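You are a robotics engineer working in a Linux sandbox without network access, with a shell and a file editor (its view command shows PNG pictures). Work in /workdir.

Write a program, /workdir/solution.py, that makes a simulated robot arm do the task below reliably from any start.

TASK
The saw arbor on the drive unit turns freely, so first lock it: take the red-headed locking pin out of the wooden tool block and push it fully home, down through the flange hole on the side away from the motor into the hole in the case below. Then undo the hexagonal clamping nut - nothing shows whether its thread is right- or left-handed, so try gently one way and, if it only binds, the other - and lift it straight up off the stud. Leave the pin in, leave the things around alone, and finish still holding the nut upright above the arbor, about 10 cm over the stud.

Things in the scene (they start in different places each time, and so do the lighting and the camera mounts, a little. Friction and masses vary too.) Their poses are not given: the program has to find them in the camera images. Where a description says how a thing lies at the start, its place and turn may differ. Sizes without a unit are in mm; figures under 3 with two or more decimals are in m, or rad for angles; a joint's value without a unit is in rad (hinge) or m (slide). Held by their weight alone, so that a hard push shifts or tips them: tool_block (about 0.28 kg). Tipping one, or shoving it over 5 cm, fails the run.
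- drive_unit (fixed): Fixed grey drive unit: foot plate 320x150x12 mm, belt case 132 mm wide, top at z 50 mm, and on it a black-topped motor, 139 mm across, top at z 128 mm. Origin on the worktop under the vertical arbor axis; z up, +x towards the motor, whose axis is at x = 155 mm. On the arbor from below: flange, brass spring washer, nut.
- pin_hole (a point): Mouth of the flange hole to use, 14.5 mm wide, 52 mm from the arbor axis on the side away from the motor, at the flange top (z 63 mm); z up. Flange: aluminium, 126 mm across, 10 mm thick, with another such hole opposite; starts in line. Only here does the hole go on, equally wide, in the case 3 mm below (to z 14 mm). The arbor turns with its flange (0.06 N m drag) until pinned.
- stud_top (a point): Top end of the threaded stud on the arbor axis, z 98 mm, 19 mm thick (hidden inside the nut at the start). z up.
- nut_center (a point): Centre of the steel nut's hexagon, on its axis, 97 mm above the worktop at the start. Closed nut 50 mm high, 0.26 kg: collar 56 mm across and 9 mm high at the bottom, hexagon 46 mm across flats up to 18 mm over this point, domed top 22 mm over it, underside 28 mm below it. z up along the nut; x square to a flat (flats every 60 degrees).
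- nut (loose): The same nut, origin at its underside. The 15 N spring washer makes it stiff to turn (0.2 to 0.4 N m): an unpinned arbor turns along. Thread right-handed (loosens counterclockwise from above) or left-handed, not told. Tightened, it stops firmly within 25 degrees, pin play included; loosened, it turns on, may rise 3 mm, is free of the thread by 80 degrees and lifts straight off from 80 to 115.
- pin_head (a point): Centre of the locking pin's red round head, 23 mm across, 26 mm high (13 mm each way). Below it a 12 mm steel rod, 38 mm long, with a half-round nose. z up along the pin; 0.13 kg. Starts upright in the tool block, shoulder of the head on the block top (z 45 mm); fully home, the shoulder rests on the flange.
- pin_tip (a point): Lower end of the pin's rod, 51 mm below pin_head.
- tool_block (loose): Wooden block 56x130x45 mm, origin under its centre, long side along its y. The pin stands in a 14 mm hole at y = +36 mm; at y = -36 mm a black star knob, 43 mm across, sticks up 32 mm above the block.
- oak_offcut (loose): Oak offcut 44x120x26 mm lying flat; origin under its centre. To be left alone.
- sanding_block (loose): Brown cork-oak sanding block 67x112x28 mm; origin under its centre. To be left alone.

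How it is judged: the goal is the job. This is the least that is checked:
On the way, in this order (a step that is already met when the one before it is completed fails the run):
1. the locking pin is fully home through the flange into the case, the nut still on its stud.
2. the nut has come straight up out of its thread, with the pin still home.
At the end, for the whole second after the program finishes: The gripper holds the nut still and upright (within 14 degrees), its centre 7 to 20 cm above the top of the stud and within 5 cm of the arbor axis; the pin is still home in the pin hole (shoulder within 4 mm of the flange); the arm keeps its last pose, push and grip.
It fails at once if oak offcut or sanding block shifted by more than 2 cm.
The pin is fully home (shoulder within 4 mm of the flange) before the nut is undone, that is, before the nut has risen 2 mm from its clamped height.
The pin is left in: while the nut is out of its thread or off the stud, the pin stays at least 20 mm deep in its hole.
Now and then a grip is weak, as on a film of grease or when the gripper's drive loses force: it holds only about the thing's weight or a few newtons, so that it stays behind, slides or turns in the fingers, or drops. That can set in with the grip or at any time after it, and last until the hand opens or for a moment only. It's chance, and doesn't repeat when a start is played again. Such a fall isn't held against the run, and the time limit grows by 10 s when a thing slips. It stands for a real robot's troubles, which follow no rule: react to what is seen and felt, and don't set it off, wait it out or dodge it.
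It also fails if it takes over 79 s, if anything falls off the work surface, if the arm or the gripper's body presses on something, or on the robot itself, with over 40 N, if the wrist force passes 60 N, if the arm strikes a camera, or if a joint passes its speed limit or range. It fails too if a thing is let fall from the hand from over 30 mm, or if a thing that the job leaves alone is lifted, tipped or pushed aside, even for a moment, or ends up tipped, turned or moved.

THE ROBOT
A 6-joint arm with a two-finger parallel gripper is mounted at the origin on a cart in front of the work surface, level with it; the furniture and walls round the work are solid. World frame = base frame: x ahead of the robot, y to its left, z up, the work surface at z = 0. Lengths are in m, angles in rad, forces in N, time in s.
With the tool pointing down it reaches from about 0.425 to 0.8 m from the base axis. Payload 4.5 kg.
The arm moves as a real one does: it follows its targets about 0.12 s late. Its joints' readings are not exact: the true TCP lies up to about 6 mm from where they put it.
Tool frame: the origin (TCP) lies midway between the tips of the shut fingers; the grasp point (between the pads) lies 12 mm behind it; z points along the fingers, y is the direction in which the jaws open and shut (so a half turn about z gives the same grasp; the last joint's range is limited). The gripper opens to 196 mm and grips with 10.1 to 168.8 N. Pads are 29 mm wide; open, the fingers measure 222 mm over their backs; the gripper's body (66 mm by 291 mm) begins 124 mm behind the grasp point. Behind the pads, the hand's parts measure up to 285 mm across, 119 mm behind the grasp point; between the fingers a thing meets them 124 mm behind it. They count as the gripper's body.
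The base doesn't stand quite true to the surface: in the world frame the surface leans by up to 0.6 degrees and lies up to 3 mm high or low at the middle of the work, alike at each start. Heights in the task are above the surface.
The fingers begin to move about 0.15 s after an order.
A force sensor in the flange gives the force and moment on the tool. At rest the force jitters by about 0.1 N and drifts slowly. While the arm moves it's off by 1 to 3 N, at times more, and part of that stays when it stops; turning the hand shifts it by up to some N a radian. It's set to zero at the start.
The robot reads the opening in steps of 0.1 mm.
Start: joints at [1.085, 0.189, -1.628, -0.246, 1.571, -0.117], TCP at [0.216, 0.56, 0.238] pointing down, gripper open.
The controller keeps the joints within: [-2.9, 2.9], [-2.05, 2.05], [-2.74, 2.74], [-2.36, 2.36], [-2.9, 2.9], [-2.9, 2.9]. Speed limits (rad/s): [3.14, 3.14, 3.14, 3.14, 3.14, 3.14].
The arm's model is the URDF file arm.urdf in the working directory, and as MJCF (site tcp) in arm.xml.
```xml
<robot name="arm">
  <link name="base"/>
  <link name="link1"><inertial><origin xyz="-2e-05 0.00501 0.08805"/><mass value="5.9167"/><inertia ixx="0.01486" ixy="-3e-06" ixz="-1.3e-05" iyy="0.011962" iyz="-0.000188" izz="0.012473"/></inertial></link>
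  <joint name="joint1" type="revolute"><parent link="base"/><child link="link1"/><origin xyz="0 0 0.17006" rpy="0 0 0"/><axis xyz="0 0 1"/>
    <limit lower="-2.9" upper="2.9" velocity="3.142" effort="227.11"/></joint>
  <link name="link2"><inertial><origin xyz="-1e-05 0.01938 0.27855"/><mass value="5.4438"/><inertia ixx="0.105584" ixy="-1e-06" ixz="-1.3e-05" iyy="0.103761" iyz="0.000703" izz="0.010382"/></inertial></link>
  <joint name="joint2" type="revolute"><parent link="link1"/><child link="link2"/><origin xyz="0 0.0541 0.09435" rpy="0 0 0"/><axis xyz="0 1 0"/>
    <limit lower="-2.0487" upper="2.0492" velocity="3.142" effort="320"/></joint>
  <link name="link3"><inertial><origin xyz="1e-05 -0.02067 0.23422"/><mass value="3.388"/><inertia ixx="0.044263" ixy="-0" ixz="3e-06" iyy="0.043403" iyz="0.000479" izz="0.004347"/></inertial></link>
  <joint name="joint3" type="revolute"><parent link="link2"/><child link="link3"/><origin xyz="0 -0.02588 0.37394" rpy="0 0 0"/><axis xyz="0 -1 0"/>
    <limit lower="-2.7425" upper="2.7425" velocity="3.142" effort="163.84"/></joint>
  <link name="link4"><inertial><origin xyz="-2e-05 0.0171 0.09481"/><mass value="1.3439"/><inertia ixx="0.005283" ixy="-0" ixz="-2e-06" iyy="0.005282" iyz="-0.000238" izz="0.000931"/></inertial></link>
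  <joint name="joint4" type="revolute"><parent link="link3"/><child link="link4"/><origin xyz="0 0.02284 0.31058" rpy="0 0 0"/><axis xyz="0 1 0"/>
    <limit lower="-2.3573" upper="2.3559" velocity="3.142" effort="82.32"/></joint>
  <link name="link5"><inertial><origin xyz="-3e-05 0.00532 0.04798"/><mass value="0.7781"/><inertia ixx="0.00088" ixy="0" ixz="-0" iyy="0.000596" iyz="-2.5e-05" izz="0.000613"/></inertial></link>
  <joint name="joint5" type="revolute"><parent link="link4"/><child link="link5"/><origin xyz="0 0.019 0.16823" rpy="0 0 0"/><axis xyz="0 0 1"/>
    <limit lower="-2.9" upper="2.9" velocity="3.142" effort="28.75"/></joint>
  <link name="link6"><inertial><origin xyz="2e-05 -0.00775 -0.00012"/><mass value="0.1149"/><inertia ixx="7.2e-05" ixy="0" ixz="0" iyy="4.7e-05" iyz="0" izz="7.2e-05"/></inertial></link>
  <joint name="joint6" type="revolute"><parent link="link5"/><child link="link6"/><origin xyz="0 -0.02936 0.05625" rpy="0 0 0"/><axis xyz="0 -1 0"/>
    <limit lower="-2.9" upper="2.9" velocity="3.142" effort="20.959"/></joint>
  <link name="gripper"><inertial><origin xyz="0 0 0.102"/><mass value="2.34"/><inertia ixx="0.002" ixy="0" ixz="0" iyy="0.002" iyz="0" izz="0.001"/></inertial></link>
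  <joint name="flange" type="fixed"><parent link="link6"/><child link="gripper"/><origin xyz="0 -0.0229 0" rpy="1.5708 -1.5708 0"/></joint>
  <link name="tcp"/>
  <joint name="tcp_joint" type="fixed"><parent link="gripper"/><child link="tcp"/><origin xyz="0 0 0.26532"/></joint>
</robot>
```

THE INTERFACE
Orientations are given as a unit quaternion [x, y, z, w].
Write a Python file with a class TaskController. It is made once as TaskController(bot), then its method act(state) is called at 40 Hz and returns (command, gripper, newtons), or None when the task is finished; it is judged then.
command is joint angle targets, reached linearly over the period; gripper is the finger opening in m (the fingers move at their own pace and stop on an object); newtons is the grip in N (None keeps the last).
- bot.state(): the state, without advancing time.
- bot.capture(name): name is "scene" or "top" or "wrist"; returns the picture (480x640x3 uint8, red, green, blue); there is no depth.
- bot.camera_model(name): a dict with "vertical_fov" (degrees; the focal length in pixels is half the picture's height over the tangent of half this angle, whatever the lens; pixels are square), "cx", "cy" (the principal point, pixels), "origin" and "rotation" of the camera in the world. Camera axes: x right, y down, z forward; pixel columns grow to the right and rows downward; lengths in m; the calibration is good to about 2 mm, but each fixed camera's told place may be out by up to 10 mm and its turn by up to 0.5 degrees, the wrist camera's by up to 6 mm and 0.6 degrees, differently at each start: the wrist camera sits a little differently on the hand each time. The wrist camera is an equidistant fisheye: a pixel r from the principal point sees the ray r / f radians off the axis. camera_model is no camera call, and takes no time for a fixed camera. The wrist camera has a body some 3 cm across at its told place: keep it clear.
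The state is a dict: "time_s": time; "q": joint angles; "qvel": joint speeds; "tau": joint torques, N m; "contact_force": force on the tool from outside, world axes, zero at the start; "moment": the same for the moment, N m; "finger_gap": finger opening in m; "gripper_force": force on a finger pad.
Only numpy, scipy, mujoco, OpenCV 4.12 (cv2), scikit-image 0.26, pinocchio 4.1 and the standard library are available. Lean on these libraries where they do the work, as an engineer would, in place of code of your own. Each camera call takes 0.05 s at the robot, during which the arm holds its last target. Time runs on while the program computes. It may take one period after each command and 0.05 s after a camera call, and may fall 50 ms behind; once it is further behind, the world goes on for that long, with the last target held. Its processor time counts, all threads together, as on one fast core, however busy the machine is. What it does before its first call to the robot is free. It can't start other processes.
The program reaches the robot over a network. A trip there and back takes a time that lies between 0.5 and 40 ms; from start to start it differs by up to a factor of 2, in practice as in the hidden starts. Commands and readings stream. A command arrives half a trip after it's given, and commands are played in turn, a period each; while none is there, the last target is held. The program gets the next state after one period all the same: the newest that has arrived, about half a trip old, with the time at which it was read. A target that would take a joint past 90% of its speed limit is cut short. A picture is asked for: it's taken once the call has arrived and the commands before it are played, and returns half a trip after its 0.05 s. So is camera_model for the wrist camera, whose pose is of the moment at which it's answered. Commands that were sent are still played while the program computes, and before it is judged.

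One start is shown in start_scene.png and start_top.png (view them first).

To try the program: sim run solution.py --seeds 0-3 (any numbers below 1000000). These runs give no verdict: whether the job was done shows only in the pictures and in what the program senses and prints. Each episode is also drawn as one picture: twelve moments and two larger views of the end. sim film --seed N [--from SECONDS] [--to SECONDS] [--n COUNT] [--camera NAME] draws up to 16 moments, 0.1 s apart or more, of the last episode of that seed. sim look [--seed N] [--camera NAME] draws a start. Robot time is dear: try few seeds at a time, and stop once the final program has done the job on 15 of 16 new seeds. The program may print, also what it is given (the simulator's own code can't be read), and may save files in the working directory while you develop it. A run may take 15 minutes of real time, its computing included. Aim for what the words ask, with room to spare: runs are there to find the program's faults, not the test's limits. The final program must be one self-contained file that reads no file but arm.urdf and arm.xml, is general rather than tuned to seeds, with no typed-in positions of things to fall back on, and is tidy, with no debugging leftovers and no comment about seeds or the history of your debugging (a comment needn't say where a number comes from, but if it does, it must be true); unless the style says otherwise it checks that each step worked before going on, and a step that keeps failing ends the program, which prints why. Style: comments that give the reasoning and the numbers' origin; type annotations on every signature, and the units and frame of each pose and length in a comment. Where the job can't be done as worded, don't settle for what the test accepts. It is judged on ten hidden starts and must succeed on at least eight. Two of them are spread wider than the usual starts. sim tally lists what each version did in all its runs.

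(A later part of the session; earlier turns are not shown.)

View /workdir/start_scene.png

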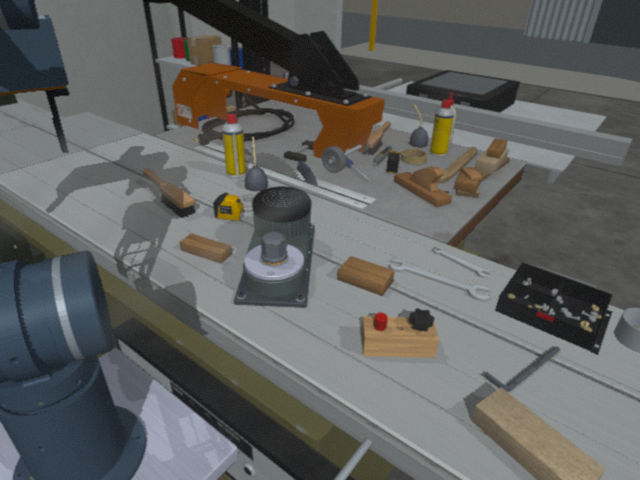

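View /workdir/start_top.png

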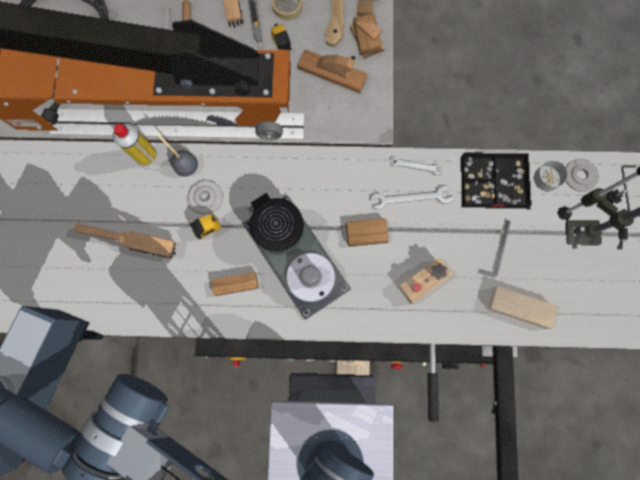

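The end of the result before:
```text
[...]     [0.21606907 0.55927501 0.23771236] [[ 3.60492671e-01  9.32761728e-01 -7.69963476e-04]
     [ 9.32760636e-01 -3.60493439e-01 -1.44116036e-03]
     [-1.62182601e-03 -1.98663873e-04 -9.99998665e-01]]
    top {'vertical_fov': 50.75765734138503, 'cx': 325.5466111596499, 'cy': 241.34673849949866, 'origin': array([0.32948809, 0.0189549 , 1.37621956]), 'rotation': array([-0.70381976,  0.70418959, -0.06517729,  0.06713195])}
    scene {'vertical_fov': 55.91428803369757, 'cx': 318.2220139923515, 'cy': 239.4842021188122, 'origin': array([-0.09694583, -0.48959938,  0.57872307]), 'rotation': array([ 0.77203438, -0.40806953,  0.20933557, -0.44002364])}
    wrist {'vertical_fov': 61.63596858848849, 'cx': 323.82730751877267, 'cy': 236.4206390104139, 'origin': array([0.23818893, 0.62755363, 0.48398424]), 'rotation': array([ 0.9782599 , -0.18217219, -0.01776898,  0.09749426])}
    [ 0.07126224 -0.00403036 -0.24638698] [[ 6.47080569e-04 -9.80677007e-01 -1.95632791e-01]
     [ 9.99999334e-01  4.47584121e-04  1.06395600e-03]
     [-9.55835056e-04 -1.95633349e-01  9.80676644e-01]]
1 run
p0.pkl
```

```bash
cd /workdir; for s in 7 8 9 10 11 12 13 14 15 16 17 18 19 20 21 22 23 24; do sim look --seed $s --camera top; done >/dev/null; python3 -c "
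import cv2,numpy as np
im=[cv2.imread(f'pics/look_{i}.png')[110:360,150:520] for i in range(8,26)]
cv2.imwrite('m.png',np.vstack([np.hstack(im[i:i+3]) for i in range(0,18,3)]))"
```

View /workdir/m.png

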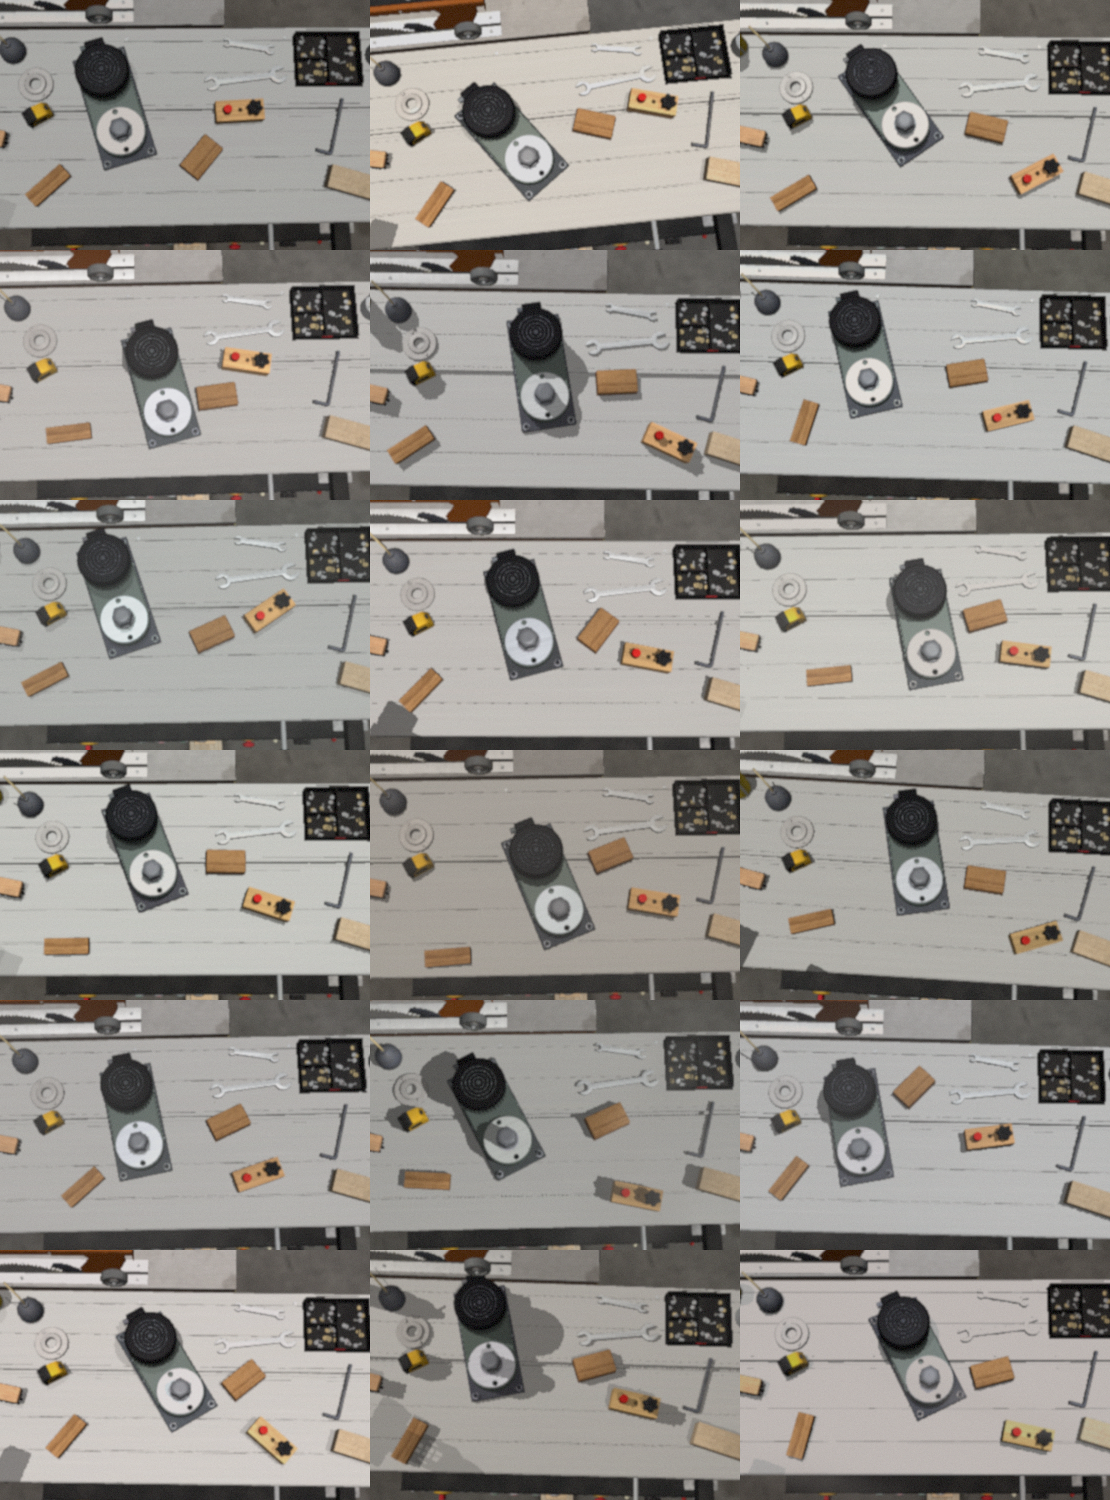

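```bash
cd /workdir; cat > base.py <<'E'
import cv2, mujoco, numpy as np
from scipy.spatial.transform import Rotation
class View:
    def __init__(s,image,model,fisheye,origin=None,rot=None):
        s.image=image; s.f=240/np.tan(np.radians(model['vertical_fov'])/2); s.c=np.array([model['cx'],model['cy']])
        s.o=np.array(model['origin']) if origin is None else origin
        s.R=Rotation.from_quat(model['rotation']).as_matrix() if rot is None else rot
        s.fish=fisheye
    def project(s,P):
        v=(P-s.o)@s.R
        if not s.fish: return s.c+s.f*v[...,:2]/v[...,2:]
        r=np.maximum(np.linalg.norm(v[...,:2],axis=-1,keepdims=True),1e-9)
        return s.c+s.f*np.arctan2(r,v[...,2:])*v[...,:2]/r
    def ray(s,uv):
        m=(np.asarray(uv,float)-s.c)/s.f
        if s.fish:
            r=np.maximum(np.linalg.norm(m,axis=-1,keepdims=True),1e-9)
            v=np.concatenate([m/r*np.sin(r),np.cos(r)],-1)
        else: v=np.concatenate([m,np.ones_like(m[...,:1])],-1)
        return v@s.R.T
    def hit(s,uv,z):
        d=s.ray(uv); return s.o+d*(z-s.o[2])/d[...,2:]
    def plan(s,lo,shape,res,z):
        x,y=np.meshgrid(lo[0]+res*np.arange(shape[0]),lo[1]+res*np.arange(shape[1]),indexing='ij')
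        uv=s.project(np.stack([x,y,np.full_like(x,z)],-1)).astype(np.float32)
        return cv2.remap(s.image,uv[...,0],uv[...,1],cv2.INTER_LINEAR,borderMode=cv2.BORDER_REPLICATE).astype(np.float32)
def ring(img,r0,r1,res):
    n=int(r1/res)+1; r=np.hypot(*np.mgrid[-n:n+1,-n:n+1])*res
    k=((r>=r0)&(r<=r1)).astype(np.float32)
    return cv2.filter2D(img,-1,k/k.sum(),borderType=cv2.BORDER_REPLICATE)
def pair(a,b,dist,res):
    n=int(dist/res)+2; bp=np.pad(b,n,constant_values=b.min()); best=(-1e9,)
    for ang in np.radians(np.arange(0,360,3)):
        i,j=n+round(dist*np.cos(ang)/res),n+round(dist*np.sin(ang)/res)
        sc=np.minimum(a,bp[i:i+a.shape[0],j:j+a.shape[1]])*.5+.25*(a+bp[i:i+a.shape[0],j:j+a.shape[1]]); k=sc.argmax()
        if sc.flat[k]>best[0]: best=(sc.flat[k],np.array(np.unravel_index(k,a.shape)),ang)
    return best
LO=np.array([.33,-.6]);RES=.0025;SH=(260,480)
def find_unit(v):
    g=np.log(v.plan(LO,SH,RES,.063).mean(-1)+10); m=np.log(v.plan(LO,SH,RES,.128).mean(-1)+10)
    F=ring(g,.052,.060,RES)-ring(g,.065,.071,RES)
    M=ring(m,.078,.09,RES)-ring(m,0,.064,RES)
    s,ij,a=pair(F,M,.155,RES); return s,LO+RES*ij,a
def redness(im): return (im[...,0]-im[...,1]-np.abs(im[...,1]-im[...,2]))/(im.sum(-1)+30)
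def find_pin(v):
    im=v.plan(LO,SH,RES,.068); red=redness(im); g=np.log(im[...,0]+10)
    P=ring(red,0,.009,RES)-ring(red,.016,.026,RES)
    K=ring(g,.024,.029,RES)-ring(g,0,.015,RES)
    s,ij,a=pair(3*P,np.minimum(K,.4),.072,RES); return s,LO+RES*ij,a
class Arm:
    def __init__(s):
        s.m=mujoco.MjModel.from_xml_path('arm.xml'); s.d=mujoco.MjData(s.m)
    def fk(s,q):
        s.d.qpos[:]=q; mujoco.mj_kinematics(s.m,s.d); return s.d.site_xpos[0].copy(),s.d.site_xmat[0].reshape(3,3).copy()
    def ik(s,p,R,q):
        q=q.copy(); J=np.zeros((6,6))
        for _ in range(30):
            pp,RR=s.fk(q); e=np.r_[p-pp,Rotation.from_matrix(R@RR.T).as_rotvec()]
            if np.abs(e).max()<1e-6: break
            mujoco.mj_comPos(s.m,s.d); mujoco.mj_jacSite(s.m,s.d,J[:3],J[3:],0)
            q+=np.linalg.solve(J.T@J+1e-6*np.eye(6),J.T@e)
        return q
def down(y): return np.array([[np.cos(y),np.sin(y),0],[np.sin(y),-np.cos(y),0],[0,0,-1.]])
E
cat > t1.py <<'E'
from base import *
import pickle,time
c,im=pickle.load(open('d/p0.pkl','rb'))['top']
for i in [0]+list(range(1,7))+list(range(8,26)):
    if i: im=cv2.imread(f'pics/look_{i}.png')[...,::-1].copy()
    v=View(im,c,False);t=time.time()
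    a=find_unit(v);b=find_pin(v)
    print(i,round(a[0],2),a[1].round(3),round(np.degrees(a[2])),'|',round(b[0],2),b[1].round(3),round(np.degrees(b[2])),round(time.time()-t,2))
E
python3 t1.py
```

```text
0 0.83 [ 0.568 -0.01 ] 9 | 0.65 [ 0.455 -0.242] 261 0.1
1 0.7 [0.65  0.123] 45 | 0.67 [ 0.525 -0.083] 273 0.09
2 0.83 [0.53  0.088] 12 | 0.67 [ 0.558 -0.197] 303 0.09
3 0.7 [0.522 0.068] 30 | 0.63 [ 0.575 -0.205] 264 0.09
4 0.73 [0.48  0.068] 12 | 0.63 [ 0.42 -0.13] 285 0.09
5 0.76 [0.5   0.057] 21 | 0.64 [ 0.488 -0.207] 297 0.09
6 0.59 [0.503 0.138] 21 | 0.56 [ 0.485 -0.09 ] 231 0.09
8 0.75 [0.58  0.168] 18 | 0.64 [ 0.638 -0.115] 264 0.09
9 0.75 [0.508 0.068] 42 | 0.67 [ 0.67  -0.232] 249 0.09
10 0.81 [0.598 0.052] 36 | 0.62 [ 0.452 -0.265] 288 0.09
11 0.69 [0.5   0.045] 15 | 0.6 [ 0.645 -0.135] 255 0.09
12 0.85 [0.54  0.025] 9 | 0.66 [ 0.438 -0.27 ] 234 0.09
13 0.79 [0.58  0.145] 12 | 0.6 [ 0.483 -0.187] 273 0.09
14 0.67 [0.612 0.16 ] 18 | 0.58 [ 0.62 -0.2 ] 294 0.09
15 0.8 [0.552 0.068] 15 | 0.68 [ 0.52  -0.212] 249 0.09
16 0.54 [ 0.522 -0.017] 12 | 0.53 [ 0.528 -0.232] 255 0.09
17 0.82 [0.602 0.085] 21 | 0.66 [ 0.532 -0.19 ] 240 0.11
18 0.63 [ 0.505 -0.01 ] 24 | 0.58 [ 0.532 -0.23 ] 252 0.1
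19 0.81 [0.582 0.015] 9 | 0.65 [ 0.425 -0.257] 273 0.1
20 0.73 [0.545 0.12 ] 9 | 0.61 [ 0.458 -0.16 ] 279 0.09
21 0.75 [0.558 0.125] 27 | 0.52 [ 0.418 -0.182] 255 0.09
22 0.64 [0.53  0.168] 9 | 0.58 [ 0.565 -0.14 ] 270 0.1
23 0.75 [0.552 0.013] 33 | 0.64 [ 0.45  -0.202] 219 0.09
24 0.83 [0.625 0.165] 9 | 0.69 [ 0.532 -0.18 ] 249 0.1
25 0.62 [ 0.585 -0.012] 27 | 0.62 [ 0.445 -0.238] 246 0.09
```

```bash
cd /workdir; sed -i 's/np.minimum(K,.4)/.5*K/' base.py; cat base.py > p1.py; cat >> p1.py <<'E'
import pickle,time
class TaskController:
    def __init__(s,bot):
        s.bot=bot; s.arm=Arm(); s.st=bot.state(); s.q=s.st['q'].copy(); s.gap=.196; s.N=20
        s.p,R=s.arm.fk(s.q); s.yaw=np.arctan2(R[1,0],R[0,0]); s.g=s.run(); s.log=[]; s.shots=[]
    def act(s,st):
        s.st=st; s.log.append((st,s.p.copy(),s.yaw))
        try: next(s.g)
        except StopIteration:
            pickle.dump((s.log,s.shots),open(f'd/p1_{int(time.time()*10)}.pkl','wb')); return None
        return s.q,s.gap,s.N
    def move(s,p,yaw,v=.35,w=1.5):
        p=np.array(p);p0,y0=s.p.copy(),s.yaw; T=max(1.875*np.linalg.norm(p-p0)/v,1.875*abs(yaw-y0)/w,.4); n=int(T*40)+1
        for i in range(1,n+1):
            t=i/n; u=t**3*(10-15*t+6*t*t); s.p=p0+u*(p-p0); s.yaw=y0+u*(yaw-y0); s.q=s.arm.ik(s.p,down(s.yaw),s.q); yield
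    def wait(s,t):
        for _ in range(int(t*40)): yield
    def shot(s,n='wrist'):
        im=s.bot.capture(n); c=s.bot.camera_model(n); s.shots.append((n,im,c,s.bot.state())); return View(im,c,n=='wrist')
    def run(s):
        v=s.shot('top'); _,u,a=find_unit(v); _,p,b=find_pin(v)
        d=np.array([np.cos(a),np.sin(a)])
        yield from s.move([*(u-.052*d),.24],a,v=.6)
        yield from s.wait(.5); s.shot()
        s.gap=.1
        yield from s.move([*(u-.052*d),.145],a); yield from s.wait(.6); s.shot()
        s.gap=.05
        yield from s.move([*(u),.145],a+1.2); yield from s.wait(.6); s.shot()
        yield from s.move([*(u),.145],a-1.2); yield from s.wait(.6); s.shot()
        y=(b+np.pi/2)%np.pi-np.pi/2
        s.gap=.07
        yield from s.move([*p,.16],y); yield from s.wait(.6); s.shot()
        s.gap=0.0
        yield from s.move([*p,.11],y); yield from s.wait(.8); s.shot(); s.shot('scene')
E
sim run p1.py --seeds 0; sim run p1.py --seeds 20;  sim run p1.py --seeds 23; ls d
python3 -c "
import pickle,glob,cv2,numpy as np
for k,f in enumerate(sorted(glob.glob('d/p1_*'))):
    l,s=pickle.load(open(f,'rb')); im=[x[1][:330,:,::-1] for x in s[1:7]]
    cv2.imwrite(f'm{k}.png',np.vstack([np.hstack(im[i:i+2]) for i in (0,2,4)]))
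cv2.imwrite('m.png',s[-1][1][...,::-1])"
```

View /workdir/m0.png

View /workdir/m1.png

View /workdir/m2.png

View /workdir/m.png

```text
seed 0: ran (14.44 s, 0.08 s of it while the program computed)
  peaks (forces smoothed over 0.04 s; joint_speed as a share of its limit): {'wrist_N': 3.86, 'joint_speed': 0.47}
seed 0 drawn, picture: /workdir/pics/film_2_0.png
1 run
seed 20: ran (15.41 s, 0.09 s of it while the program computed)
  peaks (forces smoothed over 0.04 s; joint_speed as a share of its limit): {'wrist_N': 3.87, 'joint_speed': 0.63}
seed 20 drawn, picture: /workdir/pics/film_3_20.png
1 run
seed 23: ran (15.74 s, 0.07 s of it while the program computed)
  peaks (forces smoothed over 0.04 s; joint_speed as a share of its limit): {'wrist_N': 3.88, 'joint_speed': 0.6}
seed 23 drawn, picture: /workdir/pics/film_4_23.png
1 run
p0.pkl
p1_17992175671.pkl
p1_17992175920.pkl
p1_17992176168.pkl
```

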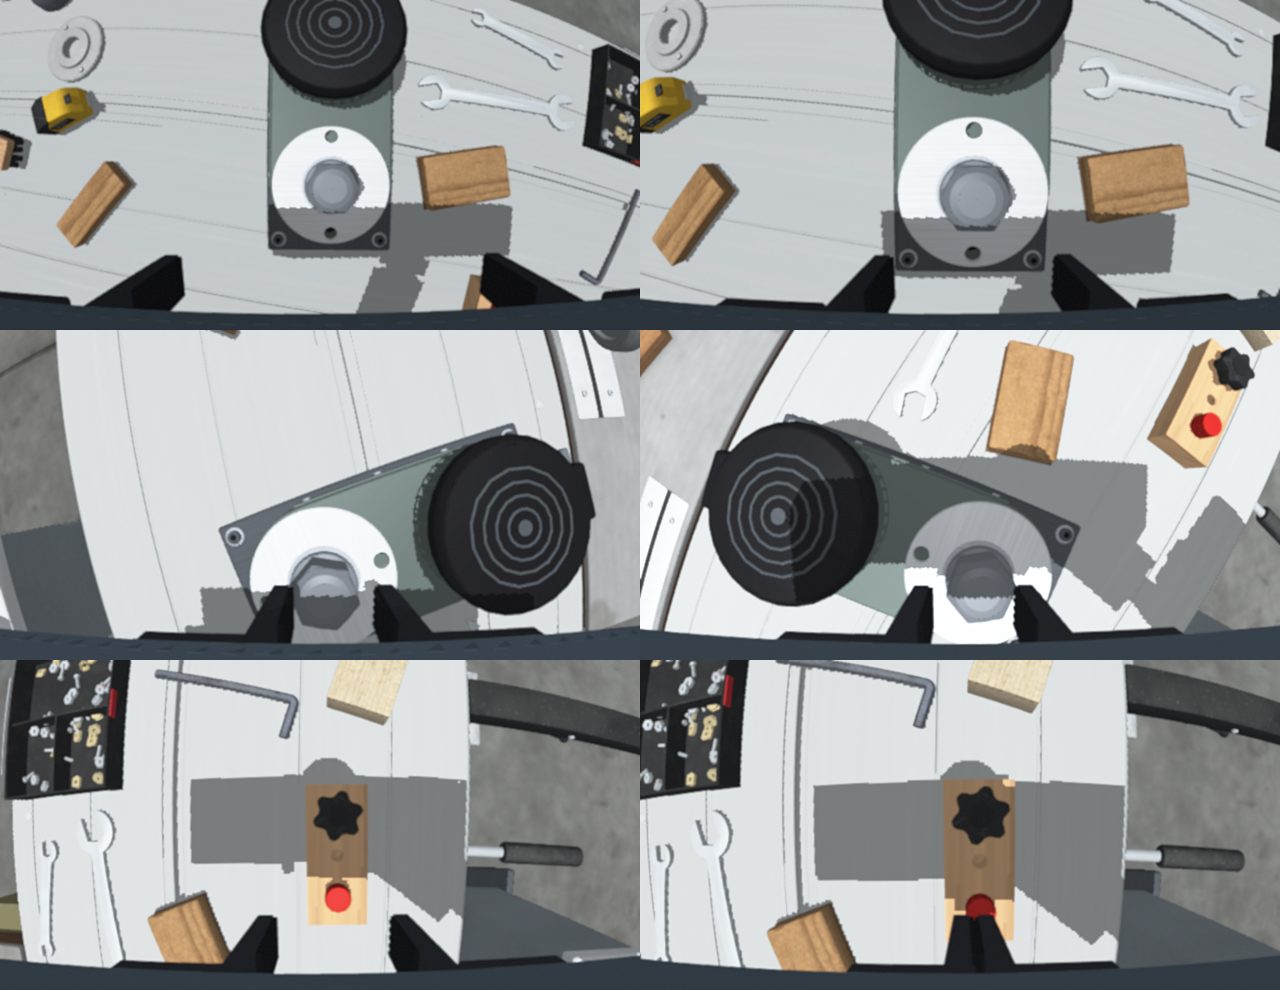

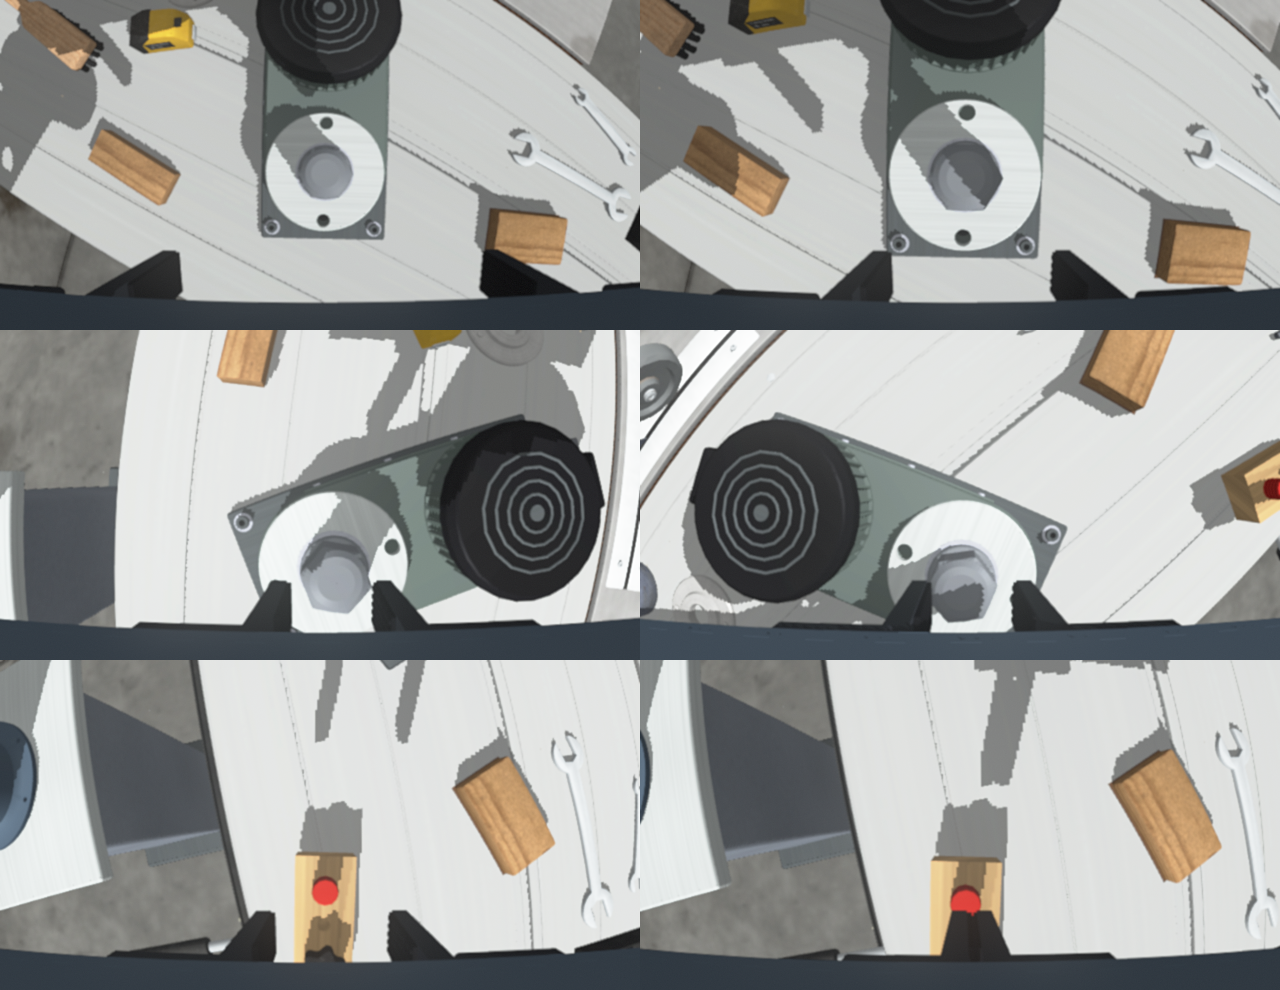

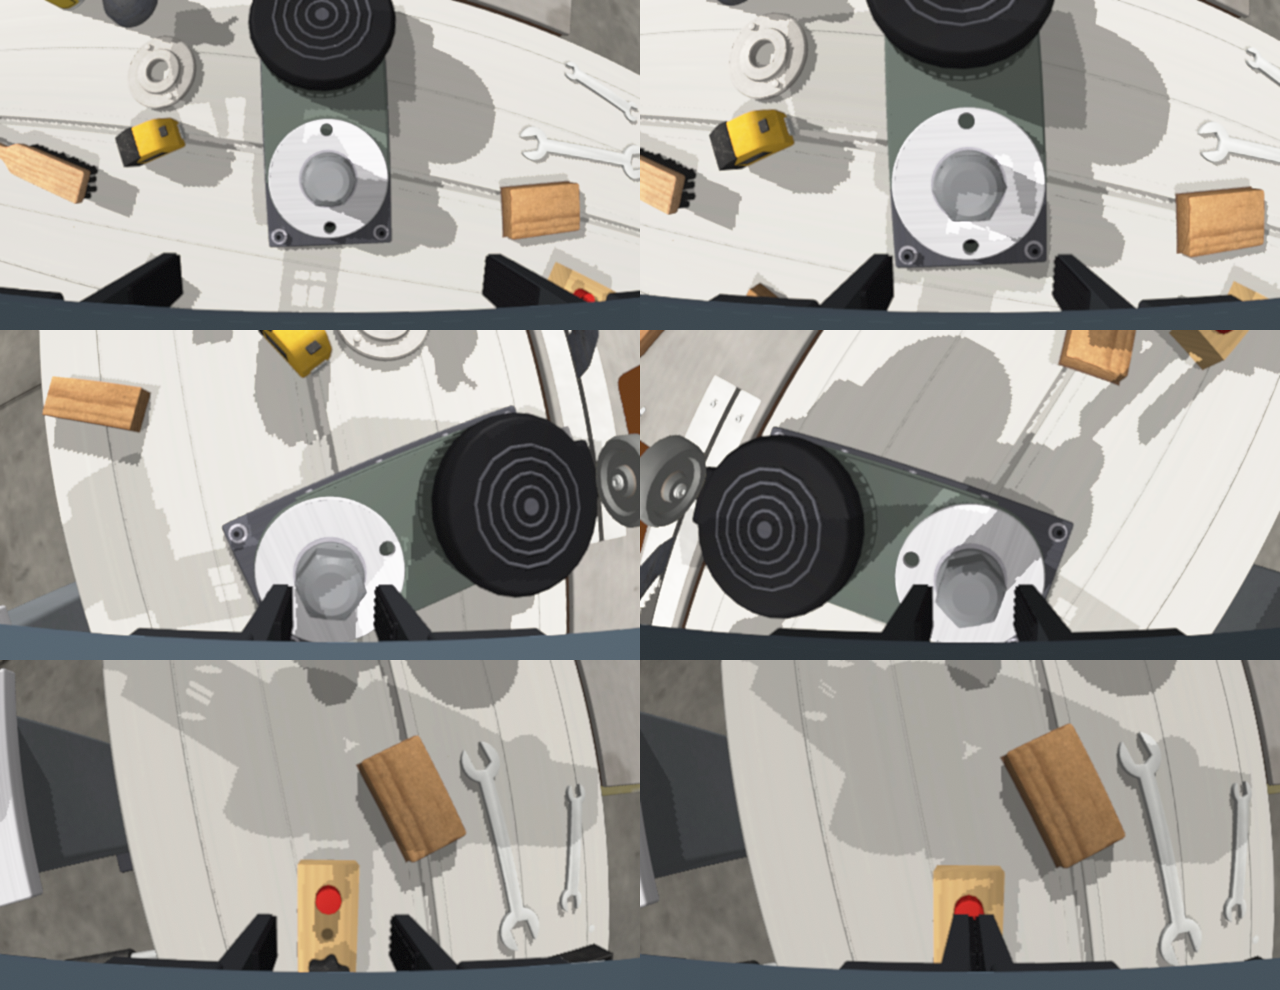

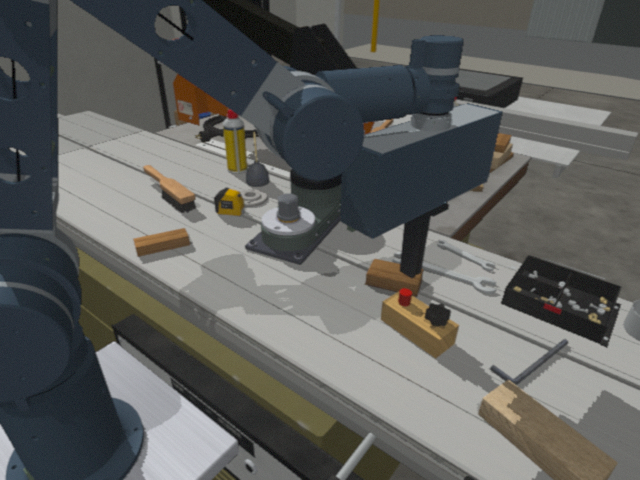

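```bash
cd /workdir; cat > t2.py <<'E'
from base import *
import pickle,glob
np.set_printoptions(precision=4,suppress=True,linewidth=200)
A=Arm();rows=[]
for k,f in enumerate(sorted(glob.glob('d/p1_*'))):
    l,s=pickle.load(open(f,'rb'))
    z=lambda i,x,y,w=110:cv2.resize(s[i][1][y:y+w,x:x+w,::-1],(440,440),interpolation=cv2.INTER_CUBIC)
    g=lambda im:(255*(im/255.)**.6).astype(np.uint8)
    rows.append(np.hstack([z(2,275,130),g(z(5,200,215)),g(z(6,275,215))]))
    for n,im,c,st in s[1:7]:
        p,R=A.fk(st['q']);v=View(im,c,True)
        print(R.T@(v.o-p),Rotation.from_matrix(R.T@v.R).as_rotvec(),st['finger_gap'],c['vertical_fov'],c['cx'],c['cy'],p)
    if k==0:
        for st,p,y in l[::8]:
            print(round(st['time_s'],3),(A.fk(st['q'])[0]-p)*1000,st['contact_force'].round(2),st['moment'].round(3),st['finger_gap'],st['gripper_force'])
cv2.imwrite('m.png',np.vstack(rows))
E
python3 t2.py
```

View /workdir/m.png

```text
[ 0.0713 -0.004  -0.2464] [-0.1554 -0.1538  1.5647] 0.196042 61.63596858848849 323.82730751877267 236.4206390104139 [ 0.5161 -0.0181  0.24  ]
[ 0.0713 -0.004  -0.2464] [-0.1554 -0.1538  1.5647] 0.099964 61.63596858848849 323.82730751877267 236.4206390104139 [ 0.5162 -0.0182  0.1452]
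[ 0.0713 -0.004  -0.2464] [-0.1554 -0.1538  1.5647] 0.049982 61.63596858848849 323.82730751877267 236.4206390104139 [ 0.5675 -0.01    0.145 ]
[ 0.0713 -0.004  -0.2464] [-0.1554 -0.1538  1.5647] 0.049982 61.63596858848849 323.82730751877267 236.4206390104139 [ 0.5675 -0.01    0.145 ]
[ 0.0713 -0.004  -0.2464] [-0.1554 -0.1538  1.5647] 0.069948 61.63596858848849 323.82730751877267 236.4206390104139 [ 0.455  -0.2425  0.16  ]
[ 0.0713 -0.004  -0.2464] [-0.1554 -0.1538  1.5647] 0.000402 61.63596858848849 323.82730751877267 236.4206390104139 [ 0.455  -0.2426  0.11  ]
0.0 [0. 0. 0.] [0. 0. 0.] [-0.    -0.001  0.001] 0.196444 0.0
0.333 [-2.3509  3.5884 -0.9047] [-0.84  0.92 -0.2 ] [0.068 0.065 0.008] 0.19617600000000002 0.0
0.533 [-9.2361 17.2495 -0.5208] [-1.34  2.95 -1.57] [0.207 0.107 0.009] 0.196042 0.0
0.733 [-17.9319  34.8251  -0.2553] [-2.    1.26 -0.29] [ 0.215  0.09  -0.004] 0.196042 0.0
0.933 [-25.0844  50.4061   0.1426] [ 0.22  0.82 -2.43] [0.163 0.044 0.015] 0.196042 0.0
1.133 [-28.7989  59.5012   0.4823] [ 3.27  1.25 -0.47] [ 0.041 -0.034 -0.017] 0.196042 0.0
1.333 [-28.7019  59.889    0.403 ] [ 1.58 -1.23 -0.76] [-0.092 -0.132 -0.027] 0.196042 0.0
1.533 [-25.7272  51.2036  -0.0019] [ 3.82 -2.46 -1.01] [-0.216 -0.196 -0.045] 0.196042 0.0
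1.733 [-18.4333  35.7587   0.1949] [ 7.3  -4.12 -0.15] [-0.322 -0.279 -0.06 ] 0.196042 0.0
1.933 [-9.7758 17.6808  0.1269] [ 7.73 -5.84  0.48] [-0.341 -0.275 -0.072] 0.196042 0.0
2.133 [-2.5065  3.8422  0.0967] [ 5.96 -5.55  0.08] [-0.278 -0.247 -0.08 ] 0.196042 0.0
2.333 [-0.338   0.3737  0.0518] [ 5.66 -3.94 -0.17] [-0.154 -0.17  -0.047] 0.196042 0.0
2.533 [-0.0974  0.1964  0.0368] [ 4.83 -4.49  0.05] [-0.173 -0.163 -0.052] 0.196042 0.0
2.783 [-0.0252  0.061   0.7065] [ 5.78 -4.51 -0.79] [-0.159 -0.159 -0.054] 0.196042 0.0
2.983 [ 1.6754 -0.2565 30.9123] [ 5.84 -5.8   4.76] [-0.153 -0.182 -0.052] 0.18224 0.0
3.183 [ 0.9385 -0.1293 23.7259] [ 5.77 -5.67 -3.2 ] [-0.175 -0.196 -0.042] 0.139092 0.0
3.383 [-0.1146  0.0113  1.1277] [ 5.47 -5.1  -1.21] [-0.172 -0.186 -0.065] 0.10237600000000001 0.0
3.583 [ 0.5046 -0.0963  0.7291] [ 5.45 -5.15  0.5 ] [-0.157 -0.164 -0.049] 0.100098 0.0
3.783 [ 0.2075 -0.045   0.3223] [ 5.42 -5.38  0.14] [-0.17  -0.17  -0.069] 0.099964 0.0
4.042 [-0.1923 -0.0581  0.0652] [ 5.7  -4.71  0.45] [-0.16  -0.171 -0.063] 0.099964 0.0
4.242 [-2.7078 -0.667  -0.5267] [ 5.46 -5.21  0.81] [-0.174 -0.165 -0.072] 0.070618 0.0
4.442 [-5.0246 -1.359  -0.1738] [ 4.84 -4.2  -0.03] [-0.139 -0.122 -0.057] 0.050384 0.0
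4.642 [-6.9235 -1.6879 -0.1874] [ 4.83 -2.56 -0.28] [-0.105 -0.092 -0.029] 0.049982 0.0
4.842 [-7.0506 -1.7304 -0.196 ] [ 2.09 -1.3   0.05] [-0.024 -0.064 -0.023] 0.049982 0.0
5.042 [-5.3705 -1.4763 -0.2239] [ 0.25 -1.06 -0.55] [ 0.006 -0.039 -0.001] 0.049982 0.0
5.242 [-2.6479 -1.0457 -0.2575] [-0.52 -0.7   0.15] [-0.     0.007  0.019] 0.049982 0.0
5.442 [-0.49   -0.6313 -0.2566] [-1.97  0.1   0.34] [-0.005  0.038  0.006] 0.049982 0.0
5.642 [-0.06   -0.2352 -0.0818] [-1.75  0.07 -0.3 ] [0.014 0.069 0.003] 0.049982 0.0
5.842 [-0.0105 -0.057  -0.0131] [-1.26 -0.25 -0.17] [0.013 0.066 0.006] 0.049982 0.0
6.042 [ 0.0015 -0.0061  0.0005] [-1.53 -0.17 -0.2 ] [0.011 0.068 0.013] 0.049982 0.0
6.292 [0.0018 0.0029 0.0006] [-1.84 -0.4  -0.24] [-0.004  0.069  0.018] 0.049982 0.0
6.492 [ 0.0007  0.0046 -0.0018] [-1.73  0.08 -0.58] [0.004 0.073 0.01 ] 0.049982 0.0
6.692 [0.0014 0.0041 0.0012] [-0.22  0.25  0.22] [0.017 0.035 0.006] 0.049982 0.0
6.892 [-0.0004  0.0033 -0.0007] [ 0.02 -0.52  1.14] [-0.007  0.02   0.   ] 0.049982 0.0
7.092 [-0.0004  0.0049 -0.0009] [0.46 0.01 0.35] [ 0.011 -0.024  0.003] 0.049982 0.0
7.292 [ 0.0003  0.0054 -0.0006] [ 1.93 -1.45 -0.68] [-0.053 -0.076 -0.014] 0.049982 0.0
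7.492 [ 0.0007  0.0038 -0.0002] [ 3.96 -2.26  0.92] [-0.078 -0.116 -0.03 ] 0.049982 0.0
7.692 [ 0.0012  0.0053 -0.0004] [ 4.78 -4.21  0.28] [-0.164 -0.171 -0.048] 0.049982 0.0
7.892 [ 0.0005  0.0047 -0.0004] [ 6.52 -6.25  0.46] [-0.231 -0.197 -0.085] 0.049982 0.0
8.092 [ 0.0009  0.0039 -0.0005] [ 5.41 -8.48  0.46] [-0.297 -0.185 -0.092] 0.049982 0.0
8.292 [0.0019 0.0031 0.0003] [  5.83 -10.8   -0.52] [-0.37  -0.159 -0.123] 0.049982 0.0
8.492 [ 0.0022  0.004  -0.0014] [  4.42 -12.05   0.23] [-0.414 -0.147 -0.128] 0.049982 0.0
8.692 [0.0019 0.0042 0.0008] [  3.49 -13.11  -0.14] [-0.441 -0.115 -0.144] 0.049982 0.0
8.892 [ 0.0012  0.0034 -0.0013] [  3.03 -13.59  -0.01] [-0.447 -0.081 -0.14 ] 0.049982 0.0
9.092 [ 0.0023  0.0024 -0.0003] [  2.55 -13.69   0.14] [-0.467 -0.09  -0.134] 0.049982 0.0
9.292 [0.002  0.0055 0.0007] [  3.23 -13.75  -0.32] [-0.464 -0.095 -0.151] 0.049982 0.0
9.492 [0.0027 0.0055 0.0008] [  2.89 -13.86  -0.21] [-0.474 -0.093 -0.144] 0.049982 0.0
9.692 [0.0026 0.0041 0.0008] [  3.19 -13.3   -0.08] [-0.471 -0.087 -0.126] 0.049982 0.0
9.942 [ 1.8046  3.5479 -0.2417] [  3.32 -12.41  -0.2 ] [-0.352 -0.119 -0.132] 0.051590000000000004 0.0
10.142 [ 7.6803 16.5829 -1.6871] [  4.5  -10.58  -1.39] [-0.262 -0.194 -0.122] 0.069546 0.0
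10.342 [14.3285 29.5354 -2.2078] [  3.33 -12.98  -1.35] [-0.323 -0.144 -0.138] 0.069948 0.0
10.542 [17.6724 34.6799 -2.088 ] [  4.33 -14.66   0.82] [-0.454 -0.071 -0.137] 0.069948 0.0
10.742 [15.032  29.2248 -1.709 ] [  1.78 -16.95   0.79] [-0.584  0.023 -0.148] 0.069948 0.0
10.942 [ 8.1038 15.8453 -0.9996] [  0.53 -17.22  -0.27] [-0.665  0.066 -0.148] 0.069948 0.0
11.142 [ 1.2098  3.2488 -0.6795] [ -1.55 -16.13   0.31] [-0.624  0.082 -0.148] 0.069948 0.0
11.342 [-0.001   0.327  -0.2016] [ -0.19 -14.56  -0.61] [-0.495  0.034 -0.146] 0.069948 0.0
11.542 [ 0.0345  0.1816 -0.0688] [ -0.22 -14.79  -0.58] [-0.491  0.036 -0.133] 0.069948 0.0
11.742 [ 0.0191  0.0739 -0.022 ] [ -0.17 -14.78  -0.47] [-0.492  0.03  -0.147] 0.069948 0.0
11.992 [ 0.7669 -0.5257 15.3767] [  0.03 -14.9    3.28] [-0.502  0.02  -0.141] 0.06834 0.0
12.192 [ 0.6629 -0.4524 16.1692] [ -0.03 -15.96  -1.42] [-0.517  0.009 -0.148] 0.029614 0.0
12.392 [ 0.1336 -0.0721  1.4011] [ -0.22 -14.87  -0.1 ] [-0.519  0.027 -0.133] 0.000938 0.0
12.592 [ 0.3414 -0.2207  0.7392] [ -0.4  -14.74   0.25] [-0.491  0.011 -0.148] 0.000402 0.0
12.792 [ 0.1341 -0.0718  0.2755] [  0.04 -14.63   0.39] [-0.495  0.017 -0.128] 0.000402 0.0
12.992 [ 0.0259 -0.0565  0.084 ] [  0.15 -15.16   0.82] [-0.498  0.011 -0.145] 0.000402 0.0
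[ 0.0713 -0.004  -0.2464] [-0.1554 -0.1538  1.5647] 0.196042 61.63596858848849 323.82730751877267 236.4206390104139 [0.4936 0.064  0.24  ]
[ 0.0713 -0.004  -0.2464] [-0.1554 -0.1538  1.5647] 0.099964 61.63596858848849 323.82730751877267 236.4206390104139 [0.4938 0.0639 0.1452]
[ 0.0713 -0.004  -0.2464] [-0.1554 -0.1538  1.5647] 0.049982 61.63596858848849 323.82730751877267 236.4206390104139 [0.54   0.0875 0.145 ]
[ 0.0713 -0.004  -0.2464] [-0.1554 -0.1538  1.5647] 0.049982 61.63596858848849 323.82730751877267 236.4206390104139 [0.54   0.0875 0.145 ]
[ 0.0713 -0.004  -0.2464] [-0.1554 -0.1538  1.5647] 0.069948 61.63596858848849 323.82730751877267 236.4206390104139 [ 0.395 -0.22   0.16 ]
[ 0.0713 -0.004  -0.2464] [-0.1554 -0.1538  1.5647] 0.000402 61.63596858848849 323.82730751877267 236.4206390104139 [ 0.395 -0.22   0.11 ]
[ 0.0713 -0.004  -0.2464] [-0.1554 -0.1538  1.5647] 0.196042 61.63596858848849 323.82730751877267 236.4206390104139 [0.5486 0.122  0.24  ]
[ 0.0713 -0.004  -0.2464] [-0.1554 -0.1538  1.5647] 0.099964 61.63596858848849 323.82730751877267 236.4206390104139 [0.5487 0.1219 0.1451]
[ 0.0713 -0.004  -0.2464] [-0.1554 -0.1538  1.5647] 0.049982 61.63596858848849 323.82730751877267 236.4206390104139 [0.6   0.13  0.145]
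[ 0.0713 -0.004  -0.2464] [-0.1554 -0.1538  1.5647] 0.049982 61.63596858848849 323.82730751877267 236.4206390104139 [0.6   0.13  0.145]
[ 0.0713 -0.004  -0.2464] [-0.1554 -0.1538  1.5647] 0.069948 61.63596858848849 323.82730751877267 236.4206390104139 [ 0.515 -0.225  0.16 ]
[ 0.0713 -0.004  -0.2464] [-0.1554 -0.1538  1.5647] 0.000402 61.63596858848849 323.82730751877267 236.4206390104139 [ 0.515 -0.225  0.11 ]
```

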